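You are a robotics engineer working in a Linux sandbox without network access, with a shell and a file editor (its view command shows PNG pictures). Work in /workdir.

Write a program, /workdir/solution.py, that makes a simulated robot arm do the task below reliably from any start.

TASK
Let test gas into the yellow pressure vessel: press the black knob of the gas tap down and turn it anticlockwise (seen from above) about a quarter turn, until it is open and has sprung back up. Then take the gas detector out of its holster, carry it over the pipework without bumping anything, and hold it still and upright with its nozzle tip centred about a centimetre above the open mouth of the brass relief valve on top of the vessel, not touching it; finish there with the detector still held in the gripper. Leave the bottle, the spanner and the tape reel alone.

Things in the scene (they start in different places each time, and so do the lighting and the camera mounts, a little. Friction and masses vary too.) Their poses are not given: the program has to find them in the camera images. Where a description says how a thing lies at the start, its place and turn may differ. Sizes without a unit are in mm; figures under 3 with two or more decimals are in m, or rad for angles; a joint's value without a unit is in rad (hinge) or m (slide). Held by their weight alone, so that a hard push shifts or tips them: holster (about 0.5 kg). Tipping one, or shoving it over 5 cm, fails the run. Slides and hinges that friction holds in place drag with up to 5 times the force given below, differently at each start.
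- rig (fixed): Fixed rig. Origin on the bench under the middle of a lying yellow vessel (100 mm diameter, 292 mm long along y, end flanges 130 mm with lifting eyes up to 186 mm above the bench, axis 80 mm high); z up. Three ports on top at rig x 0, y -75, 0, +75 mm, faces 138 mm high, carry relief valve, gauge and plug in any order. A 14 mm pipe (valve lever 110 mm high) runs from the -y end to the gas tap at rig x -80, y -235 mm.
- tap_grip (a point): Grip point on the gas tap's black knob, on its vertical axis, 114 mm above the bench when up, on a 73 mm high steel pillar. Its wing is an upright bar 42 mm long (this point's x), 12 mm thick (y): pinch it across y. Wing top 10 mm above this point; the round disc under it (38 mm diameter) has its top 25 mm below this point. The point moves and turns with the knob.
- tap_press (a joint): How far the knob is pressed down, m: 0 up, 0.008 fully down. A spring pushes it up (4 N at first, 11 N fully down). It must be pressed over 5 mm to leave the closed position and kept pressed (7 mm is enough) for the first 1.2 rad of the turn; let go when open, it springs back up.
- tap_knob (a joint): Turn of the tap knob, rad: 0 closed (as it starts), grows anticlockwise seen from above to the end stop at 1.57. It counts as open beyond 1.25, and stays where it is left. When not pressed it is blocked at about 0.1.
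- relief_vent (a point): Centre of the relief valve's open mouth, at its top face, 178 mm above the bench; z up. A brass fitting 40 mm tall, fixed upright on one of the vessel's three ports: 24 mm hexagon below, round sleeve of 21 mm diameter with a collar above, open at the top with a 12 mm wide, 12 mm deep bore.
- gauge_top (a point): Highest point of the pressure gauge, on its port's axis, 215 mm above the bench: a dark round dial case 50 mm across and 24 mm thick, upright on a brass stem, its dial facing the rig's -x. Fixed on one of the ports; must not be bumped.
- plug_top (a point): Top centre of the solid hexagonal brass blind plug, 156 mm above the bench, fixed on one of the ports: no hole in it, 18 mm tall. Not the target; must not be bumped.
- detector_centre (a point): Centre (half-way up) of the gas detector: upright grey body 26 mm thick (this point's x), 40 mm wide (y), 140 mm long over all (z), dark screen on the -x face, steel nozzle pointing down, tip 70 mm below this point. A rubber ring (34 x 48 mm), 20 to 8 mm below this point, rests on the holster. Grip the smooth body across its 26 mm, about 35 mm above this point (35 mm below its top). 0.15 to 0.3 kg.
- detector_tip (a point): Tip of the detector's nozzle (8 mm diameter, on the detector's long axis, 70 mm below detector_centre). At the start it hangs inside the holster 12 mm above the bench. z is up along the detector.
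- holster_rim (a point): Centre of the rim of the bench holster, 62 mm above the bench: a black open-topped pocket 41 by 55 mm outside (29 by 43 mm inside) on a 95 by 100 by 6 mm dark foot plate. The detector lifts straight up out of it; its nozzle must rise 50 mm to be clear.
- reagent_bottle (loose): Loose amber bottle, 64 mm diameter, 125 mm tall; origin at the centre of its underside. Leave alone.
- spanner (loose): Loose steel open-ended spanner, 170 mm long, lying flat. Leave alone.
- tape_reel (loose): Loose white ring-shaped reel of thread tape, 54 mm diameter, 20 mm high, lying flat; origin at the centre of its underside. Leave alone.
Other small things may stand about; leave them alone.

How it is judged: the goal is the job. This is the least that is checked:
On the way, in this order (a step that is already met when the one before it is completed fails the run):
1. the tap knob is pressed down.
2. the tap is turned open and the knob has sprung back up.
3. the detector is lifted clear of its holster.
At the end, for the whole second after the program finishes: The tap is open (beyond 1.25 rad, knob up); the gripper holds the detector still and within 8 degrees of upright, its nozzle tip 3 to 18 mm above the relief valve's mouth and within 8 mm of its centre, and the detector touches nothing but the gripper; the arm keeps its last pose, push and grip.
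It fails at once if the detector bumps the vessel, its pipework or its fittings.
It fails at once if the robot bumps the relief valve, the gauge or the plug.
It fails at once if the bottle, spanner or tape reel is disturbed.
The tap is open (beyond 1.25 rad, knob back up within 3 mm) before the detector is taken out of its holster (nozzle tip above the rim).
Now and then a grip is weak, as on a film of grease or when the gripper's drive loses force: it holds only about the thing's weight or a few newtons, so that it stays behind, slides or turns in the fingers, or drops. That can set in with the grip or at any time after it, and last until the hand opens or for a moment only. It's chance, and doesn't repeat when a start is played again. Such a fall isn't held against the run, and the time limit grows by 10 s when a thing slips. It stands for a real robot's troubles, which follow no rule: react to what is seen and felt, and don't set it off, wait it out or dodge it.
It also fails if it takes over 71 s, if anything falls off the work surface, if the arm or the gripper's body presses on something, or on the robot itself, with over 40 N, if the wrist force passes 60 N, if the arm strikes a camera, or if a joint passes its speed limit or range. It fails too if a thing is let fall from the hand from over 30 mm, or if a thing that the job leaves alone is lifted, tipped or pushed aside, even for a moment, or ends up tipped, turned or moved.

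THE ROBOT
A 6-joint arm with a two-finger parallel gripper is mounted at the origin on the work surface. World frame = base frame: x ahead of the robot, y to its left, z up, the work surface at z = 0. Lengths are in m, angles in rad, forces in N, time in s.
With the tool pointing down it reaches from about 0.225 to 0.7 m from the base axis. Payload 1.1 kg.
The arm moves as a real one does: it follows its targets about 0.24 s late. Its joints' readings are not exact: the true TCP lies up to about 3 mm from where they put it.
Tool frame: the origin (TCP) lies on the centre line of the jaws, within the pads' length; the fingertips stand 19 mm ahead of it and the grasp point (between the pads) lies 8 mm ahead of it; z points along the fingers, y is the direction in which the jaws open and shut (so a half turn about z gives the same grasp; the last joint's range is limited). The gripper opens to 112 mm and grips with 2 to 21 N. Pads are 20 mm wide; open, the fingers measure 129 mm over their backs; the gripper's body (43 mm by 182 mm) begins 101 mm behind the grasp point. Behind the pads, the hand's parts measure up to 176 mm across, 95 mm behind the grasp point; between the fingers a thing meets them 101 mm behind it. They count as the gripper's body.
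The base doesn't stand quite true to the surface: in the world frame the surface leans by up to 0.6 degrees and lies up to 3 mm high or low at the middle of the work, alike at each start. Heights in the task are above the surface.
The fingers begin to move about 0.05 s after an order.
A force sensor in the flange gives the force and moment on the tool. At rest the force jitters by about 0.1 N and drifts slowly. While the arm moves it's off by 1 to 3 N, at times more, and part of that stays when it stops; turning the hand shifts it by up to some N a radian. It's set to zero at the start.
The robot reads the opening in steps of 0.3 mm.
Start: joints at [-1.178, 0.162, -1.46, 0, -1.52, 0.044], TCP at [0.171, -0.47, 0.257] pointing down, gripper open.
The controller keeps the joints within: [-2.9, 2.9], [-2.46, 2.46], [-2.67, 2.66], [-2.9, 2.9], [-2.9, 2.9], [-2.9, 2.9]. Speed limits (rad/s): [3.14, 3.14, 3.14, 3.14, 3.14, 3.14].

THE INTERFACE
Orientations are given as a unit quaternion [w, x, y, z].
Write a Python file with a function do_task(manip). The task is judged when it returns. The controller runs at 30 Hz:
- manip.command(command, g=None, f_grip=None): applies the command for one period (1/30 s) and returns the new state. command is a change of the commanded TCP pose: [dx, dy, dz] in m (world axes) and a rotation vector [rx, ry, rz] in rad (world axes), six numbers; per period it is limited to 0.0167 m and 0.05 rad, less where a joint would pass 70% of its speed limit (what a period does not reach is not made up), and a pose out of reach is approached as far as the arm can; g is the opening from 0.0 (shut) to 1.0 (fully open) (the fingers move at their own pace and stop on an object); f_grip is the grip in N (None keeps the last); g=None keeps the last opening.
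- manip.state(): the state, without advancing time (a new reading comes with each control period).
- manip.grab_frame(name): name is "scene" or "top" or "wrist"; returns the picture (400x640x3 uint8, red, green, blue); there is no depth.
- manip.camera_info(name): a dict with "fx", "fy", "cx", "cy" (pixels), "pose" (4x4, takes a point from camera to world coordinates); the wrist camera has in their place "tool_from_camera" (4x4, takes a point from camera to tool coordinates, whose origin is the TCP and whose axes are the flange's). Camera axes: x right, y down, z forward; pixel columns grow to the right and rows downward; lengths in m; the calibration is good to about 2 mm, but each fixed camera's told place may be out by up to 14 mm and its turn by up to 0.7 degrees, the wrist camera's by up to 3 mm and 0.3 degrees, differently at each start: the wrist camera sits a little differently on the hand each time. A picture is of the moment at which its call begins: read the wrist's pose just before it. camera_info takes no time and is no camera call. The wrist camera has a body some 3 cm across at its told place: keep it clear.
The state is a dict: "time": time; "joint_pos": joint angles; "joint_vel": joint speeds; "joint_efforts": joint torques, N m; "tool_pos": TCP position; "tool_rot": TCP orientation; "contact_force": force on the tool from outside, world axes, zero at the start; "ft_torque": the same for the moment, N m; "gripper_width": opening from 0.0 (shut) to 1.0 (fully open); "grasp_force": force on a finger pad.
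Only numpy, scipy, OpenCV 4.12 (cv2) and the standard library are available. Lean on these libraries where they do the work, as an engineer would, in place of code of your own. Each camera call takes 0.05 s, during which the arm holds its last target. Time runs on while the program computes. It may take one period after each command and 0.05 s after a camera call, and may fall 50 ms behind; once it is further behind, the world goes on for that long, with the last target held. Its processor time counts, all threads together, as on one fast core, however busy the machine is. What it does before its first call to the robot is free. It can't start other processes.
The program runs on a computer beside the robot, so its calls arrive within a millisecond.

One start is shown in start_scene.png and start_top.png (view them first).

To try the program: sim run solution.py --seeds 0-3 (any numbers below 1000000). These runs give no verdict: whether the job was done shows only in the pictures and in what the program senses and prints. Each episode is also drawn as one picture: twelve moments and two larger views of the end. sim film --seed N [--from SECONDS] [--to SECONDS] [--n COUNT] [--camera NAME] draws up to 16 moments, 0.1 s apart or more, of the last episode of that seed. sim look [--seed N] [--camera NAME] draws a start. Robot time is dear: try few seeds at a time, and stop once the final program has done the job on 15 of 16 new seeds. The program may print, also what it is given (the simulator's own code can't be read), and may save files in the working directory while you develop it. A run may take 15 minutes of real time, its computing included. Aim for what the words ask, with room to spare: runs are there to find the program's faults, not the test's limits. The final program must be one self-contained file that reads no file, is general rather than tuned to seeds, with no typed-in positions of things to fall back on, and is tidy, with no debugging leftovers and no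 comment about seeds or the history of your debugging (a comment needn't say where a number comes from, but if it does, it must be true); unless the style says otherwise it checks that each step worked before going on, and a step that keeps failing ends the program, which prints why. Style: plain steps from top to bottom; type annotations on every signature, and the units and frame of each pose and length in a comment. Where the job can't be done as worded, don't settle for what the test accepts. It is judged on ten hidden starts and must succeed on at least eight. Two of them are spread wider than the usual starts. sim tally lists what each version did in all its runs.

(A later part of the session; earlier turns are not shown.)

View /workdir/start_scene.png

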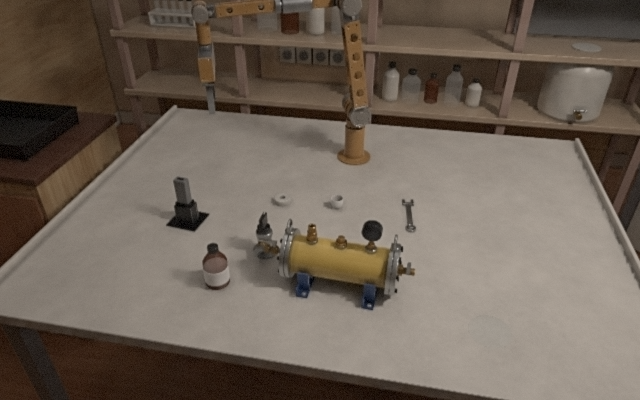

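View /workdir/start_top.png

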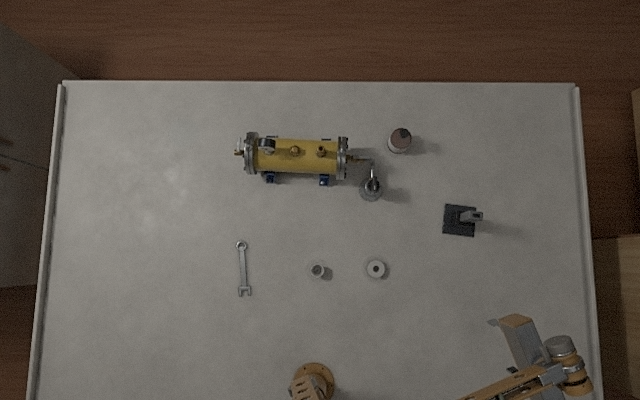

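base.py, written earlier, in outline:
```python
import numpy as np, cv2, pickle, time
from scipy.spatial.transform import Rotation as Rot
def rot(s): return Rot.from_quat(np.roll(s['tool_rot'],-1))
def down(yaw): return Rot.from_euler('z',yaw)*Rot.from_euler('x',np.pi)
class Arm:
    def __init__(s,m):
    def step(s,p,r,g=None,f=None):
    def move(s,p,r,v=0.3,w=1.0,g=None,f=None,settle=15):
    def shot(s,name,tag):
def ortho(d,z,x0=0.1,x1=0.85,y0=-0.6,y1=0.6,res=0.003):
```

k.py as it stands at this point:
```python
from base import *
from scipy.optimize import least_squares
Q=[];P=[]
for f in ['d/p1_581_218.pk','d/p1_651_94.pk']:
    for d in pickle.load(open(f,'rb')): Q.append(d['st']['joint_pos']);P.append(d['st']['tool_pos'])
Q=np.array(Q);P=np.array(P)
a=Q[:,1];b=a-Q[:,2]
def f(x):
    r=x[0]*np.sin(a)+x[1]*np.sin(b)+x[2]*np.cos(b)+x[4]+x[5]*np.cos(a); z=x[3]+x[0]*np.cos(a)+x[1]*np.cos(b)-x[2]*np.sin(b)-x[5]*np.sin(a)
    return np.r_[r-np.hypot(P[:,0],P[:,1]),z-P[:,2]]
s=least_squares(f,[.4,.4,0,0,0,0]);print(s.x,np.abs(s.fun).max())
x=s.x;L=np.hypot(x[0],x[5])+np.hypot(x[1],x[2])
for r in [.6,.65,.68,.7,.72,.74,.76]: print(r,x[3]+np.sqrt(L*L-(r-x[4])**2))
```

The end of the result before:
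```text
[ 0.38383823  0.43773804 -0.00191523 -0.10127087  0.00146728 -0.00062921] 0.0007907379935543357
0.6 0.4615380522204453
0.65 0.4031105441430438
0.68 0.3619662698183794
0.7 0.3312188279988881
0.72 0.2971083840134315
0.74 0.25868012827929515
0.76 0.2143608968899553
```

```bash
cd /workdir; mkdir -p looks; for s in $(seq 12 59); do p=$(sim look --seed $s --camera top | sed 's/picture: //'); cp $p looks/$s.png; done; for s in $(seq 0 11); do cp pics/look_$((s+1)).png looks/$s.png; done
cat > c.py <<'E'
from base import *
d=pickle.load(open('d/p1_581_218.pk','rb'))[0]
ims=[]
for s in range(60):
    d['im']=cv2.imread(f'looks/{s}.png')[...,::-1].copy()
    c,yaw,h=coarse(d);tap=c+Rot.from_euler('z',yaw).apply([-.08,-.235,0])[:2]
    print(s,c.round(3),round(np.degrees(yaw)),h.round(3),'r',np.hypot(*c).round(3),np.hypot(*h).round(3),'tap-h',np.linalg.norm(tap-h).round(3))
    ims.append(d['im'][70:320,150:530,::-1])
cv2.imwrite('m.png',cv2.resize(np.vstack([np.hstack(ims[i:i+6]) for i in range(12,60,6)]),None,fx=.85,fy=.85))
E
python3 c.py
```

View /workdir/m.png

```text
0 [0.581 0.218] -11 [ 0.466 -0.363] r 0.621 0.591 tap-h 0.367
1 [0.585 0.192] 16 [ 0.49  -0.444] r 0.615 0.661 tap-h 0.396
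2 [0.626 0.079] -11 [ 0.547 -0.291] r 0.631 0.62 tap-h 0.162
3 [0.57  0.142] 3 [ 0.571 -0.339] r 0.588 0.664 tap-h 0.252
4 [0.671 0.009] -11 [ 0.502 -0.486] r 0.671 0.699 tap-h 0.284
5 [0.556 0.06 ] -4 [ 0.58  -0.414] r 0.559 0.713 tap-h 0.272
6 [0.68  0.013] 0 [ 0.361 -0.252] r 0.681 0.44 tap-h 0.241
7 [0.663 0.064] -7 [ 0.517 -0.27 ] r 0.666 0.583 tap-h 0.116
8 [0.56 0.21] 8 [ 0.565 -0.234] r 0.598 0.612 tap-h 0.206
9 [0.53  0.176] 11 [ 0.553 -0.36 ] r 0.559 0.66 tap-h 0.295
10 [0.668 0.074] -10 [ 0.397 -0.33 ] r 0.672 0.516 tap-h 0.24
11 [0.525 0.002] -11 [ 0.529 -0.285] r 0.525 0.601 tap-h 0.148
12 [0.636 0.225] -8 [ 0.469 -0.318] r 0.675 0.567 tap-h 0.326
13 [0.571 0.178] -4 [ 0.46  -0.354] r 0.598 0.58 tap-h 0.303
14 [0.587 0.165] 11 [ 0.493 -0.306] r 0.61 0.58 tap-h 0.233
15 [0.607 0.259] -12 [ 0.472 -0.465] r 0.66 0.663 tap-h 0.511
16 [ 0.616 -0.009] 0 [ 0.349 -0.354] r 0.616 0.497 tap-h 0.217
17 [0.654 0.085] -2 [ 0.43 -0.33] r 0.66 0.542 tap-h 0.228
18 [0.665 0.194] -12 [ 0.421 -0.444] r 0.693 0.612 tap-h 0.44
19 [0.583 0.083] -11 [ 0.568 -0.348] r 0.589 0.666 tap-h 0.24
20 [0.575 0.179] 3 [ 0.394 -0.291] r 0.602 0.49 tap-h 0.258
21 [0.577 0.242] -9 [ 0.559 -0.267] r 0.626 0.619 tap-h 0.306
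22 [0.702 0.114] 7 [ 0.598 -0.306] r 0.711 0.672 tap-h 0.184
23 [0.589 0.125] -10 [ 0.454 -0.243] r 0.603 0.515 tap-h 0.151
24 [0.517 0.208] 0 [ 0.403 -0.324] r 0.557 0.517 tap-h 0.299
25 [0.538 0.   ] 0 [ 0.586 -0.414] r 0.538 0.717 tap-h 0.22
26 [0.575 0.16 ] 0 [ 0.388 -0.27 ] r 0.597 0.473 tap-h 0.223
27 [0.656 0.015] -4 [ 0.469 -0.324] r 0.656 0.57 tap-h 0.143
28 [0.634 0.176] -11 [ 0.538 -0.411] r 0.658 0.677 tap-h 0.374
29 [0.569 0.155] -3 [ 0.391 -0.258] r 0.59 0.468 tap-h 0.201
30 [0.477 0.243] 5 [ 0.559 -0.333] r 0.535 0.651 tap-h 0.363
31 [0.517 0.214] 0 [ 0.406 -0.426] r 0.56 0.588 tap-h 0.407
32 [0.691 0.097] 0 [ 0.544 -0.318] r 0.698 0.63 tap-h 0.193
33 [0.651 0.178] -6 [ 0.451 -0.282] r 0.675 0.532 tap-h 0.254
34 [0.658 0.131] 5 [ 0.412 -0.363] r 0.671 0.549 tap-h 0.315
35 [0.595 0.175] 18 [ 0.529 -0.471] r 0.62 0.708 tap-h 0.403
36 [0.686 0.149] -2 [ 0.421 -0.423] r 0.702 0.597 tap-h 0.383
37 [0.606 0.207] 9 [ 0.49 -0.36] r 0.641 0.608 tap-h 0.331
38 [0.685 0.109] 5 [ 0.511 -0.315] r 0.694 0.6 tap-h 0.216
39 [0.551 0.076] -4 [ 0.571 -0.261] r 0.556 0.628 tap-h 0.157
40 [0.552 0.047] -10 [ 0.457 -0.411] r 0.554 0.615 tap-h 0.241
41 [0.655 0.268] 11 [ 0.634 -0.339] r 0.708 0.719 tap-h 0.361
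42 [0.739 0.071] 0 [ 0.499 -0.378] r 0.742 0.626 tap-h 0.267
43 [ 0.63  -0.027] 11 [ 0.463 -0.327] r 0.63 0.567 tap-h 0.144
44 [0.514 0.152] 17 [ 0.502 -0.318] r 0.536 0.594 tap-h 0.222
45 [0.657 0.177] 11 [ 0.484 -0.495] r 0.681 0.692 tap-h 0.448
46 [0.631 0.194] 6 [ 0.415 -0.387] r 0.66 0.567 tap-h 0.375
47 [0.638 0.18 ] -8 [ 0.493 -0.465] r 0.663 0.678 tap-h 0.424
48 [0.715 0.009] 7 [ 0.442 -0.408] r 0.715 0.602 tap-h 0.282
49 [0.497 0.222] 6 [ 0.547 -0.324] r 0.544 0.636 tap-h 0.322
50 [0.585 0.18 ] 15 [ 0.331 -0.363] r 0.612 0.491 tap-h 0.379
51 [0.516 0.099] -7 [ 0.553 -0.267] r 0.525 0.614 tap-h 0.203
52 [0.629 0.13 ] -12 [ 0.598 -0.339] r 0.642 0.687 tap-h 0.272
53 [0.624 0.155] 16 [ 0.622 -0.348] r 0.643 0.713 tap-h 0.255
54 [0.535 0.187] 5 [ 0.55  -0.396] r 0.567 0.678 tap-h 0.351
55 [0.53  0.092] -6 [ 0.574 -0.411] r 0.538 0.706 tap-h 0.316
56 [0.603 0.123] 9 [ 0.418 -0.312] r 0.616 0.522 tap-h 0.239
57 [0.648 0.032] -2 [ 0.397 -0.342] r 0.649 0.524 tap-h 0.217
58 [0.611 0.086] -8 [ 0.52  -0.312] r 0.617 0.606 tap-h 0.178
59 [0.661 0.24 ] 0 [ 0.358 -0.42 ] r 0.703 0.552 tap-h 0.48
```

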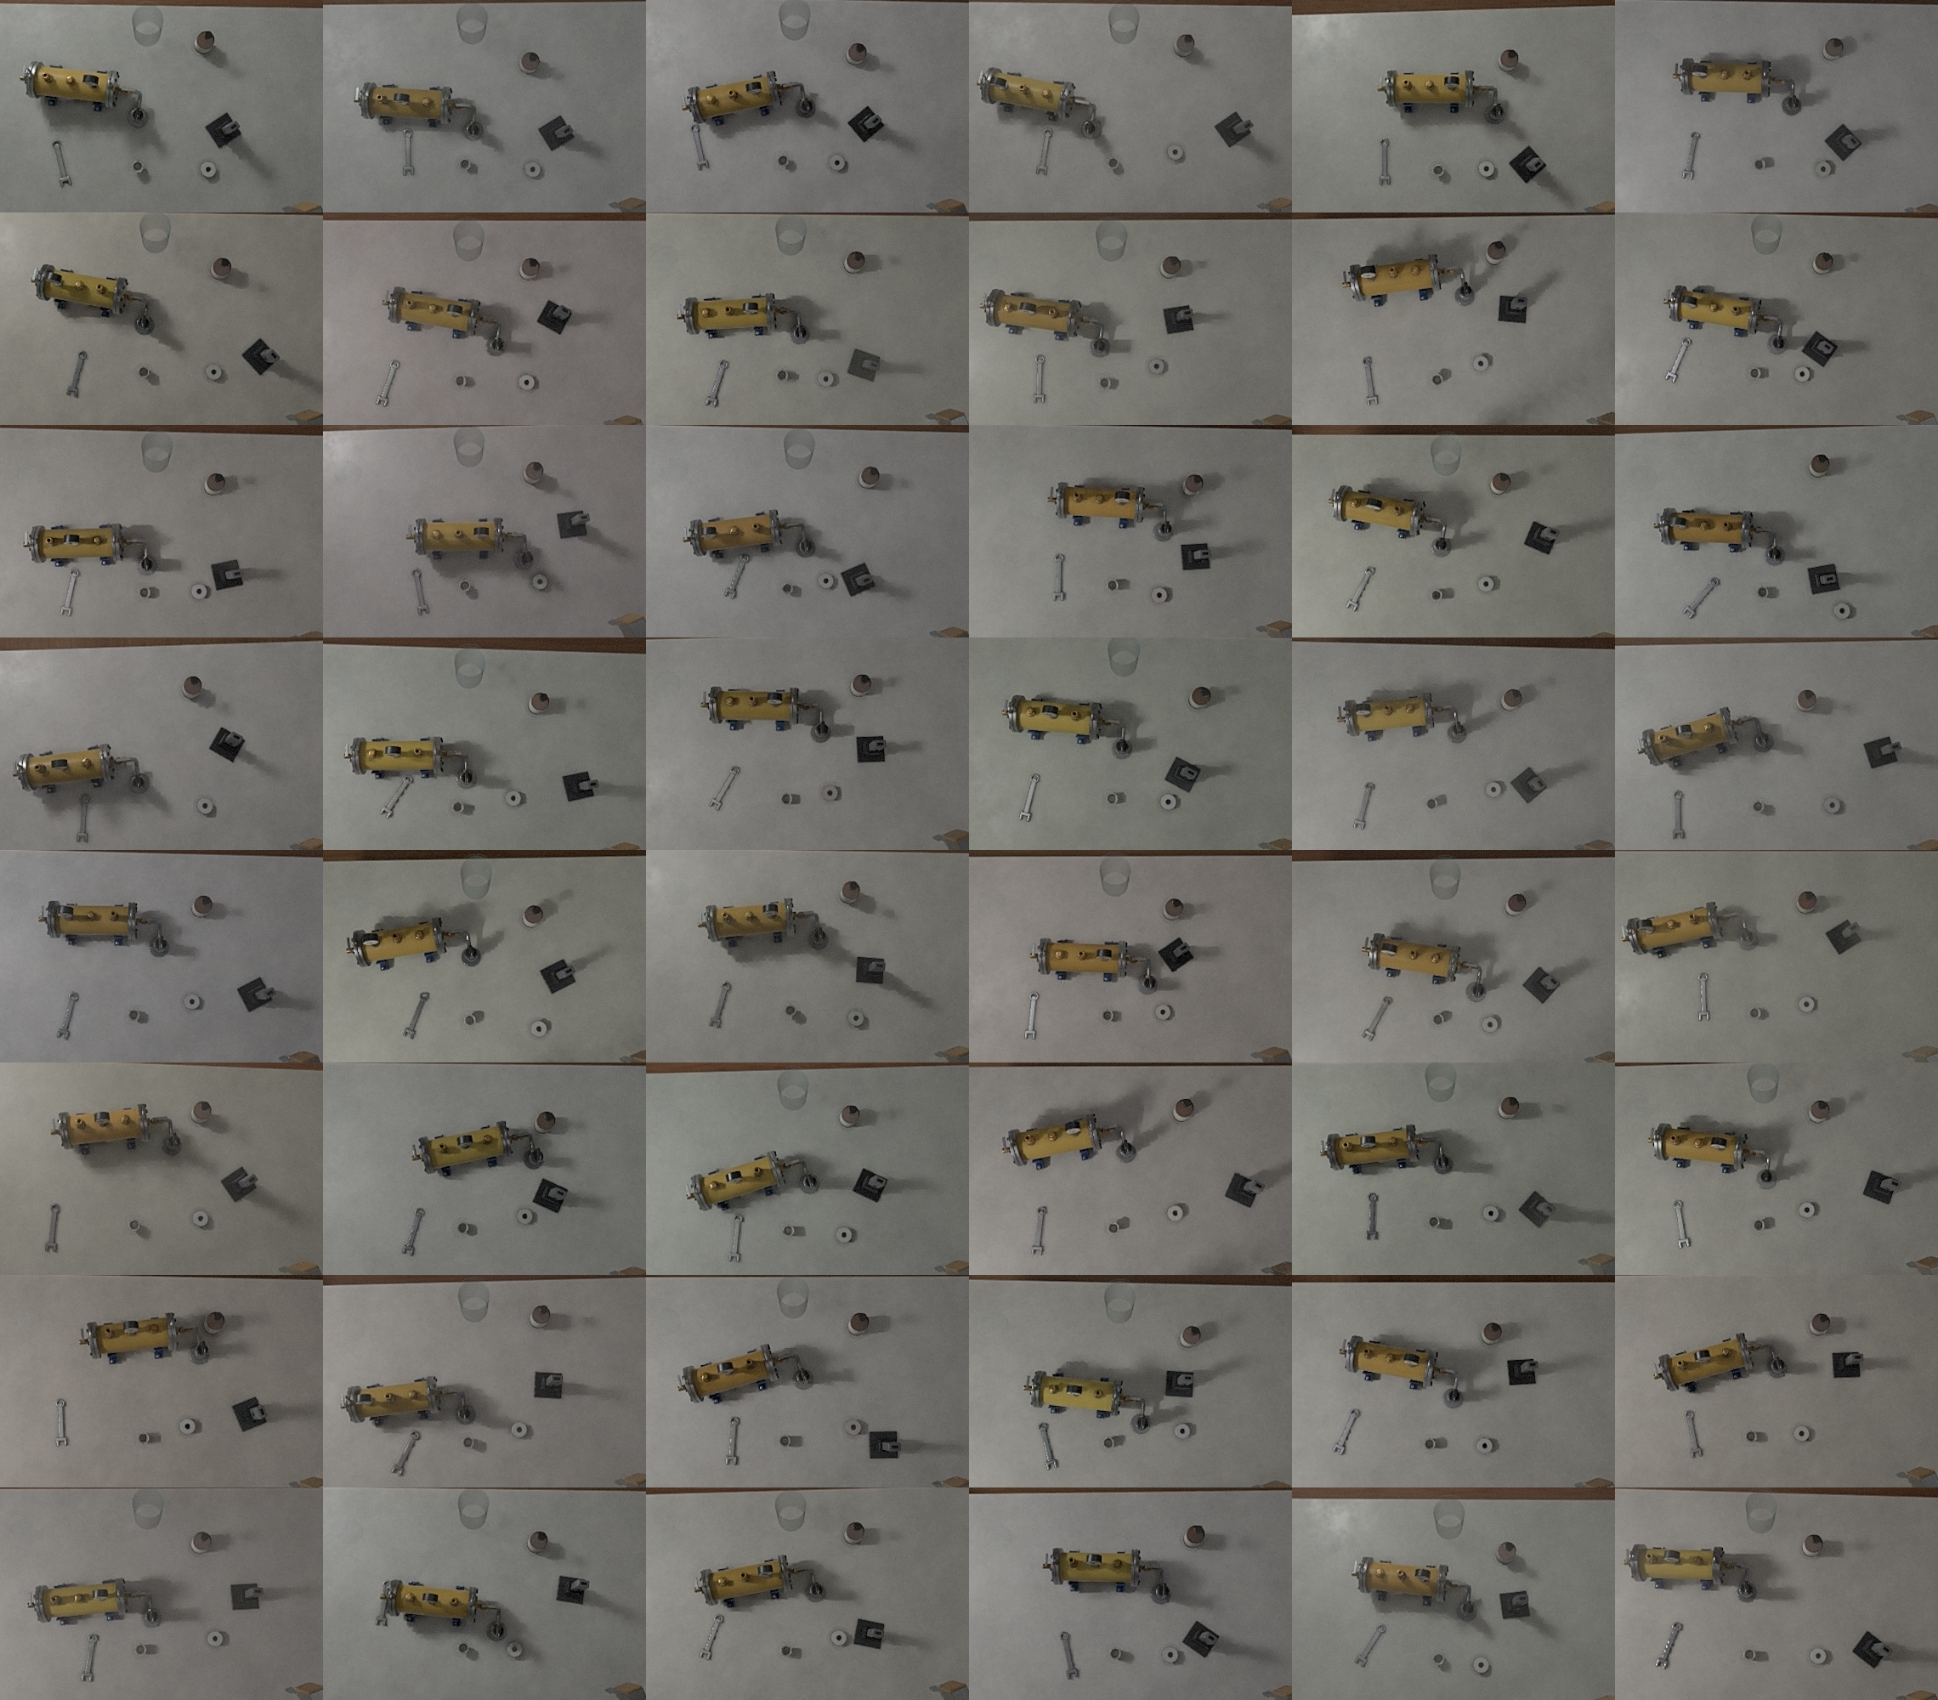

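```bash
cd /workdir; cat > solution.py <<'E'
"""Open the gas tap, then hold the gas detector over the vessel's relief valve."""
from dataclasses import dataclass
from typing import Any, Callable

import cv2
import numpy as np
from scipy.optimize import least_squares
from scipy.spatial.transform import Rotation

cv2.setNumThreads(1)
Array = np.ndarray
RATE = 30.0
UP = np.array([0.0, 0.0, 1.0])
OPENING = 0.112
FINGERTIP = 0.019
GRASP = 0.008
TAP_IN_RIG = np.array([-0.080, -0.235, 0.124])
PORTS = (-0.075, 0.0, 0.075)
VENT_HEIGHT = 0.178
DETECTOR_TOP = 0.152


class StepFailed(Exception):
    pass


def turn(yaw: float) -> Rotation:
    return Rotation.from_rotvec(yaw * UP)


def down(yaw: float) -> Rotation:
    return turn(yaw) * Rotation.from_rotvec([np.pi, 0.0, 0.0])


def wrap(angle: float, period: float = 2 * np.pi) -> float:
    return (angle + period / 2) % period - period / 2


def frame(pos: Array, rot: Rotation) -> Array:
    pose = np.eye(4)
    pose[:3, :3], pose[:3, 3] = rot.as_matrix(), pos
    return pose


def tool_rot(state: dict) -> Rotation:
    return Rotation.from_quat(np.roll(state["tool_rot"], -1))


@dataclass
class Shot:
    image: Array
    lens: Array
    pose: Array
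    tool: Array


class Arm:
    def __init__(self, manip: Any) -> None:
        self.manip = manip
        self.state = manip.state()
        self.pos = np.array(self.state["tool_pos"])
        self.rot = tool_rot(self.state)
        self.mount_error = np.zeros(3)

    def step(self, pos: Array, rot: Rotation, width: float | None = None, grip: float | None = None) -> None:
        change = np.r_[pos - self.pos, (rot * self.rot.inv()).as_rotvec()]
        self.state = self.manip.command(change, None if width is None else width / OPENING, grip)
        self.pos, self.rot = np.array(pos), rot

    def wait(self, seconds: float, width: float | None = None, grip: float | None = None) -> None:
        for _ in range(round(seconds * RATE)):
            self.step(self.pos, self.rot, width, grip)

    def move(self, pos: Array, rot: Rotation, speed: float = 0.35, settle: float = 0.45, width: float | None = None, watch=None) -> None:
        start, start_rot = self.pos, self.rot
        swing = (rot * start_rot.inv()).as_rotvec()
        seconds = 1.5 * max(np.linalg.norm(pos - start) / speed, np.linalg.norm(swing) / 1.3, 0.3)
        for i, u in enumerate(np.linspace(0, 1, int(seconds * RATE) + 2)[1:]):
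            u = u * u * (3 - 2 * u)
            self.step(start + u * (pos - start), Rotation.from_rotvec(u * swing) * start_rot, width)
            if watch and i % 5 == 0: watch()
        self.wait(settle)

    def shoot(self, name: str = "wrist") -> Shot:
        info, state = self.manip.camera_info(name), self.manip.state()
        image = self.manip.grab_frame(name)
        tool = frame(state["tool_pos"], tool_rot(state))
        if name == "wrist":
            mount = np.array(info["tool_from_camera"])
            mount[:3, 3] += self.mount_error
            pose = tool @ mount
        else:
            pose = np.array(info["pose"])
        lens = np.array([[info["fx"], 0, info["cx"]], [0, info["fy"], info["cy"]], [0, 0, 1]])
        return Shot(image, lens, pose, tool)

    def look(self, point: Array, yaw: float, height: float, back: float, side: float = 0.0) -> Shot:
        pos = np.r_[point[:2], height] + turn(yaw).apply([-back, side, 0.0])
        self.move(pos, down(yaw))
        return self.shoot()


def rectify(shot: Shot, image: Array, plane: Array, half: tuple[int, int], pitch: float) -> Array:
    to_plane = np.array([[pitch, 0, -half[0] * pitch], [0, pitch, -half[1] * pitch], [0, 0, 0], [0, 0, 1]])
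    warp = shot.lens @ (np.linalg.inv(shot.pose) @ plane @ to_plane)[:3]
    return cv2.warpPerspective(image, warp, (2 * half[0] + 1, 2 * half[1] + 1),
                               flags=cv2.INTER_LINEAR | cv2.WARP_INVERSE_MAP, borderMode=cv2.BORDER_REPLICATE)


@dataclass
class Pattern:
    half: tuple[float, float]
    shade: Callable[[Array, Array], Array]

    def draw(self, pitch: float) -> Array:
        nx, ny = (round(h / pitch) for h in self.half)
        x, y = np.meshgrid(np.arange(-3 * nx - 1, 3 * nx + 2), np.arange(-3 * ny - 1, 3 * ny + 2))
        fine = self.shade(x * pitch / 3, y * pitch / 3).astype(np.float32)
        return cv2.GaussianBlur(fine, (0, 0), max(1.5, 0.0012 / pitch))[1::3, 1::3].copy()


LABEL = Pattern((0.009, 0.015), lambda x, y: (abs(x) > 0.005) | (abs(y) > 0.010))
WING = Pattern((0.020, 0.004), lambda x, y: (abs(x + 0.0138) < 0.006) & (abs(y) < 0.0012))
BORE = Pattern((0.0075, 0.0075), lambda x, y: np.hypot(x, y) > 0.006)


@dataclass
class Sighting:
    point: Array
    yaw: float
    score: float
    shot: Shot


def match(shot, image, pattern, centre, span, yaws, pitch) -> Sighting:
    template = pattern.draw(pitch)
    n = round(span / pitch)
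    half = (template.shape[1] // 2 + n, template.shape[0] // 2 + n)
    best = Sighting(centre, 0.0, -1.0, shot)
    for yaw in yaws:
        patch = rectify(shot, image, frame(centre, turn(yaw)), half, pitch)
        _, score, _, (col, row) = cv2.minMaxLoc(cv2.matchTemplate(patch, template, cv2.TM_CCOEFF_NORMED))
        if score > best.score:
            best = Sighting(centre + turn(yaw).apply([(col - n) * pitch, (row - n) * pitch, 0]), yaw, score, shot)
    return best


def find(shot, pattern, centre, span, yaw, yaw_span) -> Sighting:
    image = shot.image[..., :2].mean(axis=2, dtype=np.float32)
    rough = match(shot, image, pattern, centre, span, yaw + np.arange(-yaw_span, yaw_span + 1e-6, 0.1), 0.0008)
    fine = np.arange(-0.12, 0.121, 0.015) if yaw_span else np.zeros(1)
    s = match(shot, image, pattern, rough.point, 0.002, rough.yaw + fine, 0.0002)
    print('   seen', np.round(s.point * 1e3, 1), round(np.degrees(s.yaw), 1), round(s.score, 2))
    return s


def triangulate(sightings, with_mount=False):
    def misses(x):
        shift = np.r_[x[3:], 0.0] * with_mount
        out = [0.05 * x[3:]]
        for s in sightings:
            ray = s.point - s.shot.pose[:3, 3]
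            out.append(np.cross(x[:3] - s.point - s.shot.tool[:3, :3] @ shift, ray / np.linalg.norm(ray)))
        return 1e3 * np.concatenate(out)
    fit = least_squares(misses, np.r_[sightings[0].point, 0, 0])
    print('  tri', np.round(fit.x * 1e3, 1), np.abs(fit.fun).max().round(2))
    return fit.x[:3], np.r_[fit.x[3:], 0.0]


def survey(top: Shot):
    pitch, half, middle = 0.004, (100, 150), np.array([0.5, 0.0, 0.0])
    x, y = np.meshgrid(middle[0] + pitch * np.arange(-half[0], half[0] + 1), pitch * np.arange(-half[1], half[1] + 1))
    image = cv2.GaussianBlur(top.image.astype(np.float32), (0, 0), 1.0)
    view = rectify(top, image, frame(middle + 0.09 * UP, turn(0)), half, pitch)
    red, green, blue = np.moveaxis(view / np.median(view, axis=(0, 1)), 2, 0)
    yellow = ((green - blue > 0.3 * green) & (green > 0.72 * red) & (green > 0.25)).astype(np.uint8)
    yellow = cv2.morphologyEx(yellow, cv2.MORPH_CLOSE, np.ones((5, 5)))
    yellow = cv2.morphologyEx(yellow, cv2.MORPH_OPEN, np.ones((5, 5)))
    outline = max(cv2.findContours(yellow, cv2.RETR_EXTERNAL, cv2.CHAIN_APPROX_NONE)[0], key=cv2.contourArea)[:, 0]
    centre, size, angle = cv2.minAreaRect(np.c_[x[0, outline[:, 0]], y[outline[:, 1], 0]].astype(np.float32))
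    yaw = wrap(np.radians(angle) + np.pi / 2 * (size[0] > size[1]), np.pi)
    rig = np.r_[centre, 0.0]
    view = np.log(rectify(top, image.max(axis=2), frame(middle + 0.02 * UP, turn(0)), half, pitch) + 5)
    bench = cv2.morphologyEx(view, cv2.MORPH_CLOSE, np.ones((45, 45)))
    dark = cv2.blur(np.minimum(bench - view, 0.6), (23, 23))
    local = turn(-yaw).apply(np.c_[x.ravel(), y.ravel(), 0 * x.ravel()] - rig).reshape(*x.shape, 3)
    dark[(abs(local[..., 0]) < 0.11) & (abs(local[..., 1]) < 0.24)] = 0
    dark[(np.hypot(x, y) > 0.78) | (np.hypot(x, y) < 0.25) | (x < 0.22)] = 0
    spots = []
    for _ in range(3):
        i = np.unravel_index(dark.argmax(), dark.shape)
        spots.append(np.array([x[i], y[i], DETECTOR_TOP]))
        print('  spot', spots[-1].round(3), dark[i].round(2), end='')
        dark[np.hypot(x - x[i], y - y[i]) < 0.08] = 0
    print('  rig', rig.round(3), np.round(size, 3), round(np.degrees(yaw)))
    return rig, yaw, spots


def do_task(manip: Any) -> None:
    arm = Arm(manip)
    rig, rig_yaw, spots = survey(arm.shoot("top"))
    print('detector')
    a = find(arm.look(spots[0], -np.pi / 2, 0.22, 0.05), LABEL, spots[0], 0.05, 0.0, 1.6)
    b = find(arm.look(a.point, -np.pi / 2, 0.20, -0.03), LABEL, a.point, 0.015, a.yaw, 0.1)
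    c = find(arm.look(a.point, 0.0, 0.20, 0.05), LABEL, a.point, 0.015, a.yaw, 0.1)
    det, arm.mount_error = triangulate([a, b, c], True)
    det_yaw = np.mean([a.yaw, b.yaw, c.yaw])
    print('valve')
    arm.move(arm.pos + 0.06 * UP, arm.rot, settle=0)
    shot = arm.look(rig, rig_yaw, 0.265, 0.05)
    seen = [find(shot, BORE, rig + turn(rig_yaw).apply([0, y, VENT_HEIGHT]), 0.03, rig_yaw, 0) for y in PORTS]
    port = int(np.argmax([s.score for s in seen]))
    v = seen[port]
    views = [find(arm.look(v.point, rig_yaw, 0.26, 0.045, side), BORE, v.point, 0.01, rig_yaw, 0) for side in (0.055, -0.055)]
    vent, _ = triangulate(views + [v])
    print('tap')
    tap = vent * [1, 1, 0] + turn(rig_yaw).apply(TAP_IN_RIG - [0, PORTS[port], 0])
    arm.move(np.r_[tap[:2], 0.26] + turn(rig_yaw).apply([-0.06, 0, 0]), down(rig_yaw), settle=0, width=0.04)
    a = find(arm.look(tap, rig_yaw, 0.19, 0.07), WING, tap, 0.025, rig_yaw, 0.2)
    b = find(arm.look(a.point, a.yaw, 0.165, 0.0), WING, a.point, 0.008, a.yaw, 0.1)
    tap, _ = triangulate([a, b])
    yaw = (a.yaw + b.yaw) / 2
    d = tap - vent
    print('yaw from points', np.degrees(wrap(np.arctan2(d[1], d[0]) - np.arctan2(TAP_IN_RIG[1] - PORTS[port], TAP_IN_RIG[0]))))
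    print('press', arm.state['time'])
    arm.move(tap + (FINGERTIP - 0.031) * UP, down(yaw), speed=0.12)
    arm.shoot()
    f0 = arm.state['contact_force'][2]
    arm.wait(0.7, 0.0, 21)
    arm.shoot()
    for i in range(120):
        if arm.state['contact_force'][2] - f0 > 17: break
        arm.step(arm.pos - 0.0003 * UP, arm.rot)
    arm.wait(0.3)
    print('turn', arm.state['time'])
    arm.move(arm.pos, down(yaw + 1.5))
    arm.shoot()
    arm.wait(0.5, 0.04)
    arm.shoot()
    arm.move(np.r_[tap[:2], 0.175], arm.rot, speed=0.2)
    b = find(arm.shoot(), WING, tap, 0.01, yaw + 0.8, 1.0)
    print('grip', arm.state['time'])
    arm.move(np.r_[tap[:2], 0.22], arm.rot, settle=0)
    arm.move((arm.pos + np.r_[det[:2], 0.22]) / 2, down(0), settle=0, width=0.055)
    yaw = det_yaw - np.pi / 2
    find(arm.look(det, yaw, 0.195, 0.0), LABEL, det, 0.01, det_yaw, 0.1)
    arm.move(det + (GRASP - 0.038) * UP, down(yaw), speed=0.12)
    arm.shoot()
    arm.wait(0.7, 0.0, 21)
    arm.shoot()
    print('lift', arm.state['time'])
    arm.move(arm.pos + 0.07 * UP, arm.rot, speed=0.1, settle=0, watch=arm.shoot)
    arm.move(np.r_[det[:2], 0.33], arm.rot, settle=0, watch=arm.shoot)
    arm.move(np.r_[vent[:2], 0.35] + turn(rig_yaw).apply([-0.08, 0, 0]), down(rig_yaw), watch=arm.shoot)
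    arm.shoot()
    arm.move(vent + (0.110 + 0.025) * UP, arm.rot, speed=0.15, watch=arm.shoot)
    arm.move(vent + (0.110 + 0.0105) * UP, arm.rot, speed=0.05)
    arm.shoot(); arm.shoot('scene')
E
cat > rec.py <<'E'

import pickle as _pk, os as _os
class _Rec:
    def __init__(s,m): s.m=m; s.log=[]; s.shots=[]; s.cmd=np.array(m.state()['tool_pos'])
    def command(s,c,g=None,f_grip=None):
        st=s.m.command(c,g,f_grip); s.cmd=s.cmd+np.array(c[:3]); s.log.append((st,s.cmd,g)); return st
    def state(s): return s.m.state()
    def camera_info(s,n): return s.m.camera_info(n)
    def grab_frame(s,n):
        st=s.m.state(); im=s.m.grab_frame(n); s.shots.append((n,st,s.m.camera_info(n),im)); return im
_do=do_task
def do_task(manip):
    r=_Rec(manip)
    try: _do(r)
    finally:
        key='%08d'%(int(abs(manip.camera_info('top')['pose'][0][3])*1e8))
        print('KEY',key,'t',round(manip.state()['time'],1))
        r.grab_frame('scene')
        _pk.dump((r.log,r.shots),open(f'd/r_{key}.pk','wb'))
E
cat > go.sh <<'E'
cat solution.py rec.py > dev.py; sim run dev.py --seeds $1 | tee last.txt
python3 - <<'P'
import re,os
s=None
for l in open('last.txt'):
    m=re.match(r'seed (\d+):',l)
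    if m:s=m[1]
    m=re.search(r'KEY (\d+)',l)
    if m and os.path.exists(f'd/r_{m[1]}.pk'): os.rename(f'd/r_{m[1]}.pk',f'd/s{s}.pk')
P
E
cat > c2.py <<'E'
from solution import *
import pickle
for f in ['d/p1_581_218.pk','d/p1_651_94.pk']:
  S={d['tag']:Shot(d['im'],d['K'],d['P'],d['T']) for d in pickle.load(open(f,'rb'))}
  rig,yaw,sp=survey(S['top'])
  triangulate([find(S[t],LABEL,sp[0],.05,0,1.6) for t in ['h1','h2','h3']],True)
  triangulate([find(S[t],WING,rig+turn(yaw).apply(TAP_IN_RIG),.03,0,3.1) for t in ['t1','t2','t3']],True)
  [find(S['r1'], BORE, rig + turn(yaw).apply([0, y, VENT_HEIGHT]), 0.03, yaw, 0) for y in PORTS]
for s in range(60):
  t=S['top'];t.image=cv2.imread(f'looks/{s}.png')[...,::-1].copy();print(s,end='');survey(t)
E
python3 c2.py
```

```text
  spot [ 0.464 -0.36   0.152] 0.53  spot [ 0.564 -0.024  0.152] 0.42  spot [ 0.484 -0.028  0.152] 0.4  rig [0.582 0.218 0.   ] [0.249 0.09 ] -12
   seen [ 464.  -363.4  152. ] -46.7 0.99
   seen [ 464.1 -363.8  152. ] -46.7 0.98
   seen [ 463.6 -366.8  152. ] -46.7 0.99
  tri [ 465.4 -365.4  150.6    2.1   -1.4] 0.1
   seen [446.8 -11.1 124. ] -13.8 0.91
   seen [446.6 -11.1 124. ] -13.8 0.89
   seen [449.7 -12.1 124. ] -11.5 0.94
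  tri [448.7 -10.1 124.6   1.5  -1.4] 0.08
   seen [568.9 131.1 178. ] -11.6 0.6
   seen [569.8 206.3 178. ] -11.6 0.95
   seen [606.9 304.8 178. ] -11.6 0.64
  spot [ 0.52  -0.244  0.152] 0.59  spot [ 0.58  -0.16   0.152] 0.46  spot [ 0.66  -0.148  0.152] 0.41  rig [0.65  0.094 0.   ] [0.25  0.092] -5
   seen [ 520.3 -248.5  152. ] -13.8 0.99
   seen [ 520.4 -249.   152. ] -14.0 0.98
   seen [ 519.8 -249.3  152. ] -14.0 0.99
  tri [ 520.4 -249.3  150.4    0.9    0. ] 0.06
   seen [ 554.6 -139.2  124. ] -8.0 0.89
   seen [ 555.5 -138.7  124. ] -8.0 0.9
   seen [ 555.  -138.9  124. ] -6.6 0.94
  tri [ 5.552e+02 -1.393e+02  1.211e+02  7.000e-01  3.000e-01] 0.25
   seen [647.6  15.6 178. ] -4.8 0.93
   seen [662.4 108.7 178. ] -4.8 0.73
   seen [637.  191.5 178. ] -4.8 0.65
0  spot [ 0.472 -0.34   0.152] 0.53  spot [0.552 0.004 0.152] 0.42  spot [ 0.472 -0.004  0.152] 0.4  rig [0.562 0.246 0.   ] [0.251 0.091] -9
1  spot [ 0.5   -0.416  0.152] 0.59  spot [ 0.72  -0.284  0.152] 0.39  spot [ 0.556 -0.036  0.152] 0.38  rig [0.567 0.221 0.   ] [0.092 0.253] 18
2  spot [ 0.548 -0.26   0.152] 0.59  spot [ 0.536 -0.124  0.152] 0.49  spot [ 0.588 -0.188  0.152] 0.38  rig [0.613 0.108 0.   ] [0.251 0.09 ] -9
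3  spot [ 0.576 -0.312  0.152] 0.54  spot [ 0.548 -0.072  0.152] 0.53  spot [ 0.52  -0.148  0.152] 0.32  rig [0.554 0.171 0.   ] [0.088 0.246] 6
4  spot [ 0.516 -0.456  0.152] 0.58  spot [ 0.58  -0.2    0.152] 0.44  spot [ 0.72  -0.284  0.152] 0.39  rig [0.661 0.041 0.   ] [0.247 0.092] -9
5  spot [ 0.588 -0.384  0.152] 0.58  spot [ 0.468 -0.156  0.152] 0.53  spot [ 0.428 -0.016  0.152] 0.33  rig [0.542 0.086 0.   ] [0.244 0.092] 0
6  spot [ 0.364 -0.232  0.152] 0.53  spot [ 0.724 -0.28   0.152] 0.36  spot [ 0.616 -0.204  0.152] 0.33  rig [0.672 0.046 0.   ] [0.236 0.088] 0
7  spot [ 0.52  -0.244  0.152] 0.59  spot [ 0.58  -0.16   0.152] 0.46  spot [ 0.66  -0.148  0.152] 0.41  rig [0.65  0.094 0.   ] [0.25  0.092] -5
8  spot [ 0.564 -0.208  0.152] 0.55  spot [ 0.564 -0.004  0.152] 0.52  spot [ 0.728 -0.264  0.152] 0.35  rig [0.541 0.237 0.   ] [0.093 0.254] 11
9  spot [ 0.556 -0.336  0.152] 0.55  spot [ 0.504 -0.048  0.152] 0.53  spot [0.396 0.212 0.152] 0.38  rig [0.512 0.202 0.   ] [0.089 0.248] 14
10  spot [ 0.4   -0.308  0.152] 0.53  spot [ 0.588 -0.132  0.152] 0.45  spot [ 0.732 -0.264  0.152] 0.37  rig [0.655 0.106 0.   ] [0.245 0.089] -8
11  spot [ 0.532 -0.26   0.152] 0.59  spot [ 0.46  -0.208  0.152] 0.5  spot [ 0.388 -0.244  0.152] 0.29  rig [0.514 0.027 0.   ] [0.242 0.087] -8
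12  spot [ 0.472 -0.296  0.152] 0.56  spot [0.512 0.024 0.152] 0.51  spot [0.508 0.292 0.152] 0.43  rig [0.617 0.255 0.   ] [0.254 0.092] -6
13  spot [ 0.468 -0.332  0.152] 0.54  spot [ 0.492 -0.032  0.152] 0.48  spot [ 0.72  -0.248  0.152] 0.35  rig [0.553 0.208 0.   ] [0.233 0.083] -2
14  spot [ 0.496 -0.284  0.152] 0.55  spot [ 0.556 -0.06   0.152] 0.52  spot [ 0.736 -0.256  0.152] 0.35  rig [0.571 0.192 0.   ] [0.092 0.253] 14
15  spot [ 0.48  -0.444  0.152] 0.54  spot [0.48  0.072 0.152] 0.46  spot [0.468 0.256 0.152] 0.27  rig [0.588 0.299 0.   ] [0.231 0.086] -10
16  spot [ 0.54  -0.22   0.152] 0.53  spot [ 0.352 -0.336  0.152] 0.53  spot [ 0.724 -0.284  0.152] 0.36  rig [0.608 0.022 0.   ] [0.088 0.244] 0
17  spot [ 0.436 -0.312  0.152] 0.53  spot [ 0.584 -0.132  0.152] 0.4  spot [ 0.664 -0.128  0.152] 0.36  rig [0.642 0.116 0.   ] [0.24  0.084] 0
18  spot [ 0.564 -0.004  0.152] 0.56  spot [ 0.428 -0.424  0.152] 0.52  spot [ 0.516 -0.068  0.152] 0.37  rig [0.648 0.225 0.   ] [0.247 0.091] -9
19  spot [ 0.572 -0.324  0.152] 0.55  spot [ 0.488 -0.12   0.152] 0.47  spot [ 0.568 -0.132  0.152] 0.38  rig [0.57  0.111 0.   ] [0.241 0.085] -9
20  spot [ 0.552 -0.036  0.152] 0.53  spot [ 0.4   -0.272  0.152] 0.53  spot [ 0.524 -0.112  0.152] 0.27  rig [0.557 0.207 0.   ] [0.09  0.251] 5
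21  spot [ 0.56  -0.24   0.152] 0.58  spot [0.484 0.028 0.152] 0.45  spot [0.564 0.028 0.152] 0.36  rig [0.546 0.272 0.   ] [0.224 0.076] 0
22  spot [ 0.604 -0.28   0.152] 0.59  spot [ 0.668 -0.116  0.152] 0.37  spot [ 0.772 -0.084  0.152] 0.31  rig [0.688 0.147 0.   ] [0.097 0.248] 10
23  spot [ 0.456 -0.224  0.152] 0.53  spot [ 0.504 -0.08   0.152] 0.41  spot [ 0.584 -0.092  0.152] 0.36  rig [0.574 0.153 0.   ] [0.245 0.091] -7
24  spot [ 0.408 -0.304  0.152] 0.55  spot [ 0.472 -0.012  0.152] 0.5  spot [ 0.552 -0.008  0.152] 0.32  rig [0.497 0.232 0.   ] [0.089 0.247] 3
25  spot [ 0.592 -0.384  0.152] 0.56  spot [ 0.46  -0.224  0.152] 0.47  spot [0.416 0.04  0.152] 0.33  rig [0.529 0.023 0.   ] [0.082 0.233] 3
26  spot [ 0.388 -0.252  0.152] 0.55  spot [ 0.516 -0.064  0.152] 0.51  spot [ 0.376 -0.332  0.152] 0.24  rig [0.535 0.184 0.   ] [0.085 0.236] 9
27  spot [ 0.476 -0.3    0.152] 0.57  spot [ 0.608 -0.204  0.152] 0.38  spot [ 0.728 -0.28   0.152] 0.36  rig [0.646 0.046 0.   ] [0.244 0.092] 0
28  spot [ 0.544 -0.384  0.152] 0.53  spot [ 0.616 -0.036  0.152] 0.39  spot [ 0.536 -0.044  0.152] 0.37  rig [0.616 0.207 0.   ] [0.245 0.09 ] -9
29  spot [ 0.392 -0.236  0.152] 0.58  spot [ 0.512 -0.072  0.152] 0.5  spot [ 0.592 -0.06   0.152] 0.39  rig [0.552 0.182 0.   ] [0.244 0.088] 0
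30  spot [ 0.564 -0.308  0.152] 0.57  spot [0.408 0.016 0.152] 0.5  spot [0.356 0.184 0.152] 0.41  rig [0.456 0.266 0.   ] [0.087 0.243] 8
31  spot [ 0.416 -0.404  0.152] 0.55  spot [ 0.472 -0.004  0.152] 0.51  spot [ 0.712 -0.292  0.152] 0.31  rig [0.498 0.238 0.   ] [0.091 0.251] 2
32  spot [ 0.548 -0.296  0.152] 0.59  spot [ 0.656 -0.112  0.152] 0.5  spot [ 0.736 -0.116  0.152] 0.32  rig [0.679 0.13  0.   ] [0.092 0.253] 1
33  spot [ 0.452 -0.26   0.152] 0.55  spot [ 0.632 -0.032  0.152] 0.45  spot [ 0.552 -0.048  0.152] 0.41  rig [0.634 0.21  0.   ] [0.257 0.095] -4
34  spot [ 0.42  -0.34   0.152] 0.51  spot [ 0.64  -0.084  0.152] 0.4  spot [ 0.72  -0.072  0.152] 0.35  rig [0.643 0.162 0.   ] [0.087 0.235] 8
35  spot [ 0.54  -0.444  0.152] 0.55  spot [ 0.584 -0.04   0.152] 0.44  spot [ 0.72  -0.192  0.152] 0.33  rig [0.576 0.211 0.   ] [0.08  0.178] 18
36  spot [ 0.432 -0.404  0.152] 0.52  spot [ 0.62  -0.06   0.152] 0.5  spot [ 0.744 -0.232  0.152] 0.37  rig [0.672 0.184 0.   ] [0.24  0.088] 0
37  spot [ 0.496 -0.336  0.152] 0.55  spot [ 0.576 -0.024  0.152] 0.43  spot [0.684 0.012 0.152] 0.41  rig [0.588 0.238 0.   ] [0.094 0.248] 11
38  spot [ 0.516 -0.292  0.152] 0.59  spot [ 0.628 -0.108  0.152] 0.54  spot [0.56  0.152 0.152] 0.35  rig [0.672 0.142 0.   ] [0.087 0.244] 7
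39  spot [ 0.572 -0.232  0.152] 0.55  spot [ 0.496 -0.14   0.152] 0.43  spot [ 0.736 -0.24   0.152] 0.34  rig [0.538 0.102 0.   ] [0.244 0.084] 0
40  spot [ 0.468 -0.388  0.152] 0.53  spot [ 0.456 -0.172  0.152] 0.33  spot [0.656 0.104 0.152] 0.3  rig [0.54  0.072 0.   ] [0.237 0.087] -8
41  spot [ 0.64  -0.312  0.152] 0.51  spot [0.66  0.06  0.152] 0.38  spot [ 0.756 -0.192  0.152] 0.31  rig [0.635 0.301 0.   ] [0.089 0.246] 13
42  spot [ 0.508 -0.356  0.152] 0.53  spot [ 0.652 -0.112  0.152] 0.49  spot [0.58  0.164 0.152] 0.32  rig [0.695 0.136 0.   ] [0.088 0.227] 8
43  spot [ 0.468 -0.304  0.152] 0.55  spot [ 0.64  -0.24   0.152] 0.54  spot [ 0.724 -0.288  0.152] 0.41  rig [0.622 0.003 0.   ] [0.096 0.258] 14
44  spot [ 0.54  -0.064  0.152] 0.53  spot [ 0.504 -0.292  0.152] 0.53  spot [ 0.532 -0.144  0.152] 0.31  rig [0.497 0.176 0.   ] [0.092 0.248] 20
45  spot [ 0.496 -0.468  0.152] 0.53  spot [ 0.72  -0.02   0.152] 0.39  spot [ 0.644 -0.056  0.152] 0.37  rig [0.64  0.208 0.   ] [0.096 0.254] 13
46  spot [ 0.616 -0.02   0.152] 0.55  spot [ 0.424 -0.368  0.152] 0.5  spot [ 0.6   -0.1    0.152] 0.36  rig [0.614 0.224 0.   ] [0.091 0.254] 8
47  spot [ 0.504 -0.44   0.152] 0.54  spot [ 0.644 -0.032  0.152] 0.43  spot [ 0.56  -0.044  0.152] 0.39  rig [0.621 0.211 0.   ] [0.255 0.093] -5
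48  spot [ 0.448 -0.388  0.152] 0.54  spot [ 0.724 -0.2    0.152] 0.52  spot [ 0.652 -0.236  0.152] 0.29  rig [0.707 0.043 0.   ] [0.094 0.25 ] 9
49  spot [ 0.552 -0.296  0.152] 0.58  spot [0.46  0.    0.152] 0.54  spot [ 0.444 -0.08   0.152] 0.29  rig [0.477 0.245 0.   ] [0.084 0.224] 9
50  spot [ 0.34  -0.34   0.152] 0.59  spot [ 0.612 -0.032  0.152] 0.55  spot [ 0.6   -0.112  0.152] 0.39  rig [0.565 0.206 0.   ] [0.09  0.254] 18
51  spot [ 0.556 -0.24   0.152] 0.58  spot [ 0.552 -0.16   0.152] 0.4  spot [ 0.444 -0.124  0.152] 0.37  rig [0.501 0.123 0.   ] [0.246 0.09 ] -4
52  spot [ 0.6   -0.312  0.152] 0.58  spot [ 0.608 -0.084  0.152] 0.42  spot [ 0.528 -0.092  0.152] 0.39  rig [0.614 0.16  0.   ] [0.251 0.089] -9
53  spot [ 0.628 -0.32   0.152] 0.58  spot [ 0.64  -0.06   0.152] 0.54  spot [ 0.224 -0.6    0.152] 0.29  rig [0.608 0.185 0.   ] [0.091 0.252] 18
54  spot [ 0.556 -0.368  0.152] 0.56  spot [ 0.512 -0.032  0.152] 0.45  spot [ 0.592 -0.02   0.152] 0.27  rig [0.516 0.213 0.   ] [0.088 0.239] 7
55  spot [ 0.584 -0.38   0.152] 0.56  spot [ 0.44  -0.12   0.152] 0.53  spot [ 0.396 -0.188  0.152] 0.33  rig [0.516 0.117 0.   ] [0.248 0.087] -4
56  spot [ 0.42  -0.288  0.152] 0.57  spot [ 0.592 -0.096  0.152] 0.53  spot [ 0.224 -0.6    0.152] 0.28  rig [0.589 0.152 0.   ] [0.089 0.249] 12
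57  spot [ 0.404 -0.324  0.152] 0.53  spot [ 0.6   -0.18   0.152] 0.52  spot [ 0.572 -0.256  0.152] 0.31  rig [0.638 0.064 0.   ] [0.248 0.092] 0
58  spot [ 0.524 -0.288  0.152] 0.58  spot [ 0.504 -0.124  0.152] 0.46  spot [ 0.708 -0.272  0.152] 0.3  rig [0.598 0.11  0.   ] [0.211 0.079] -5
59  spot [0.608 0.036 0.152] 0.51  spot [ 0.368 -0.404  0.152] 0.51  spot [ 0.744 -0.224  0.152] 0.33  rig [0.644 0.278 0.   ] [0.22  0.088] 0
```

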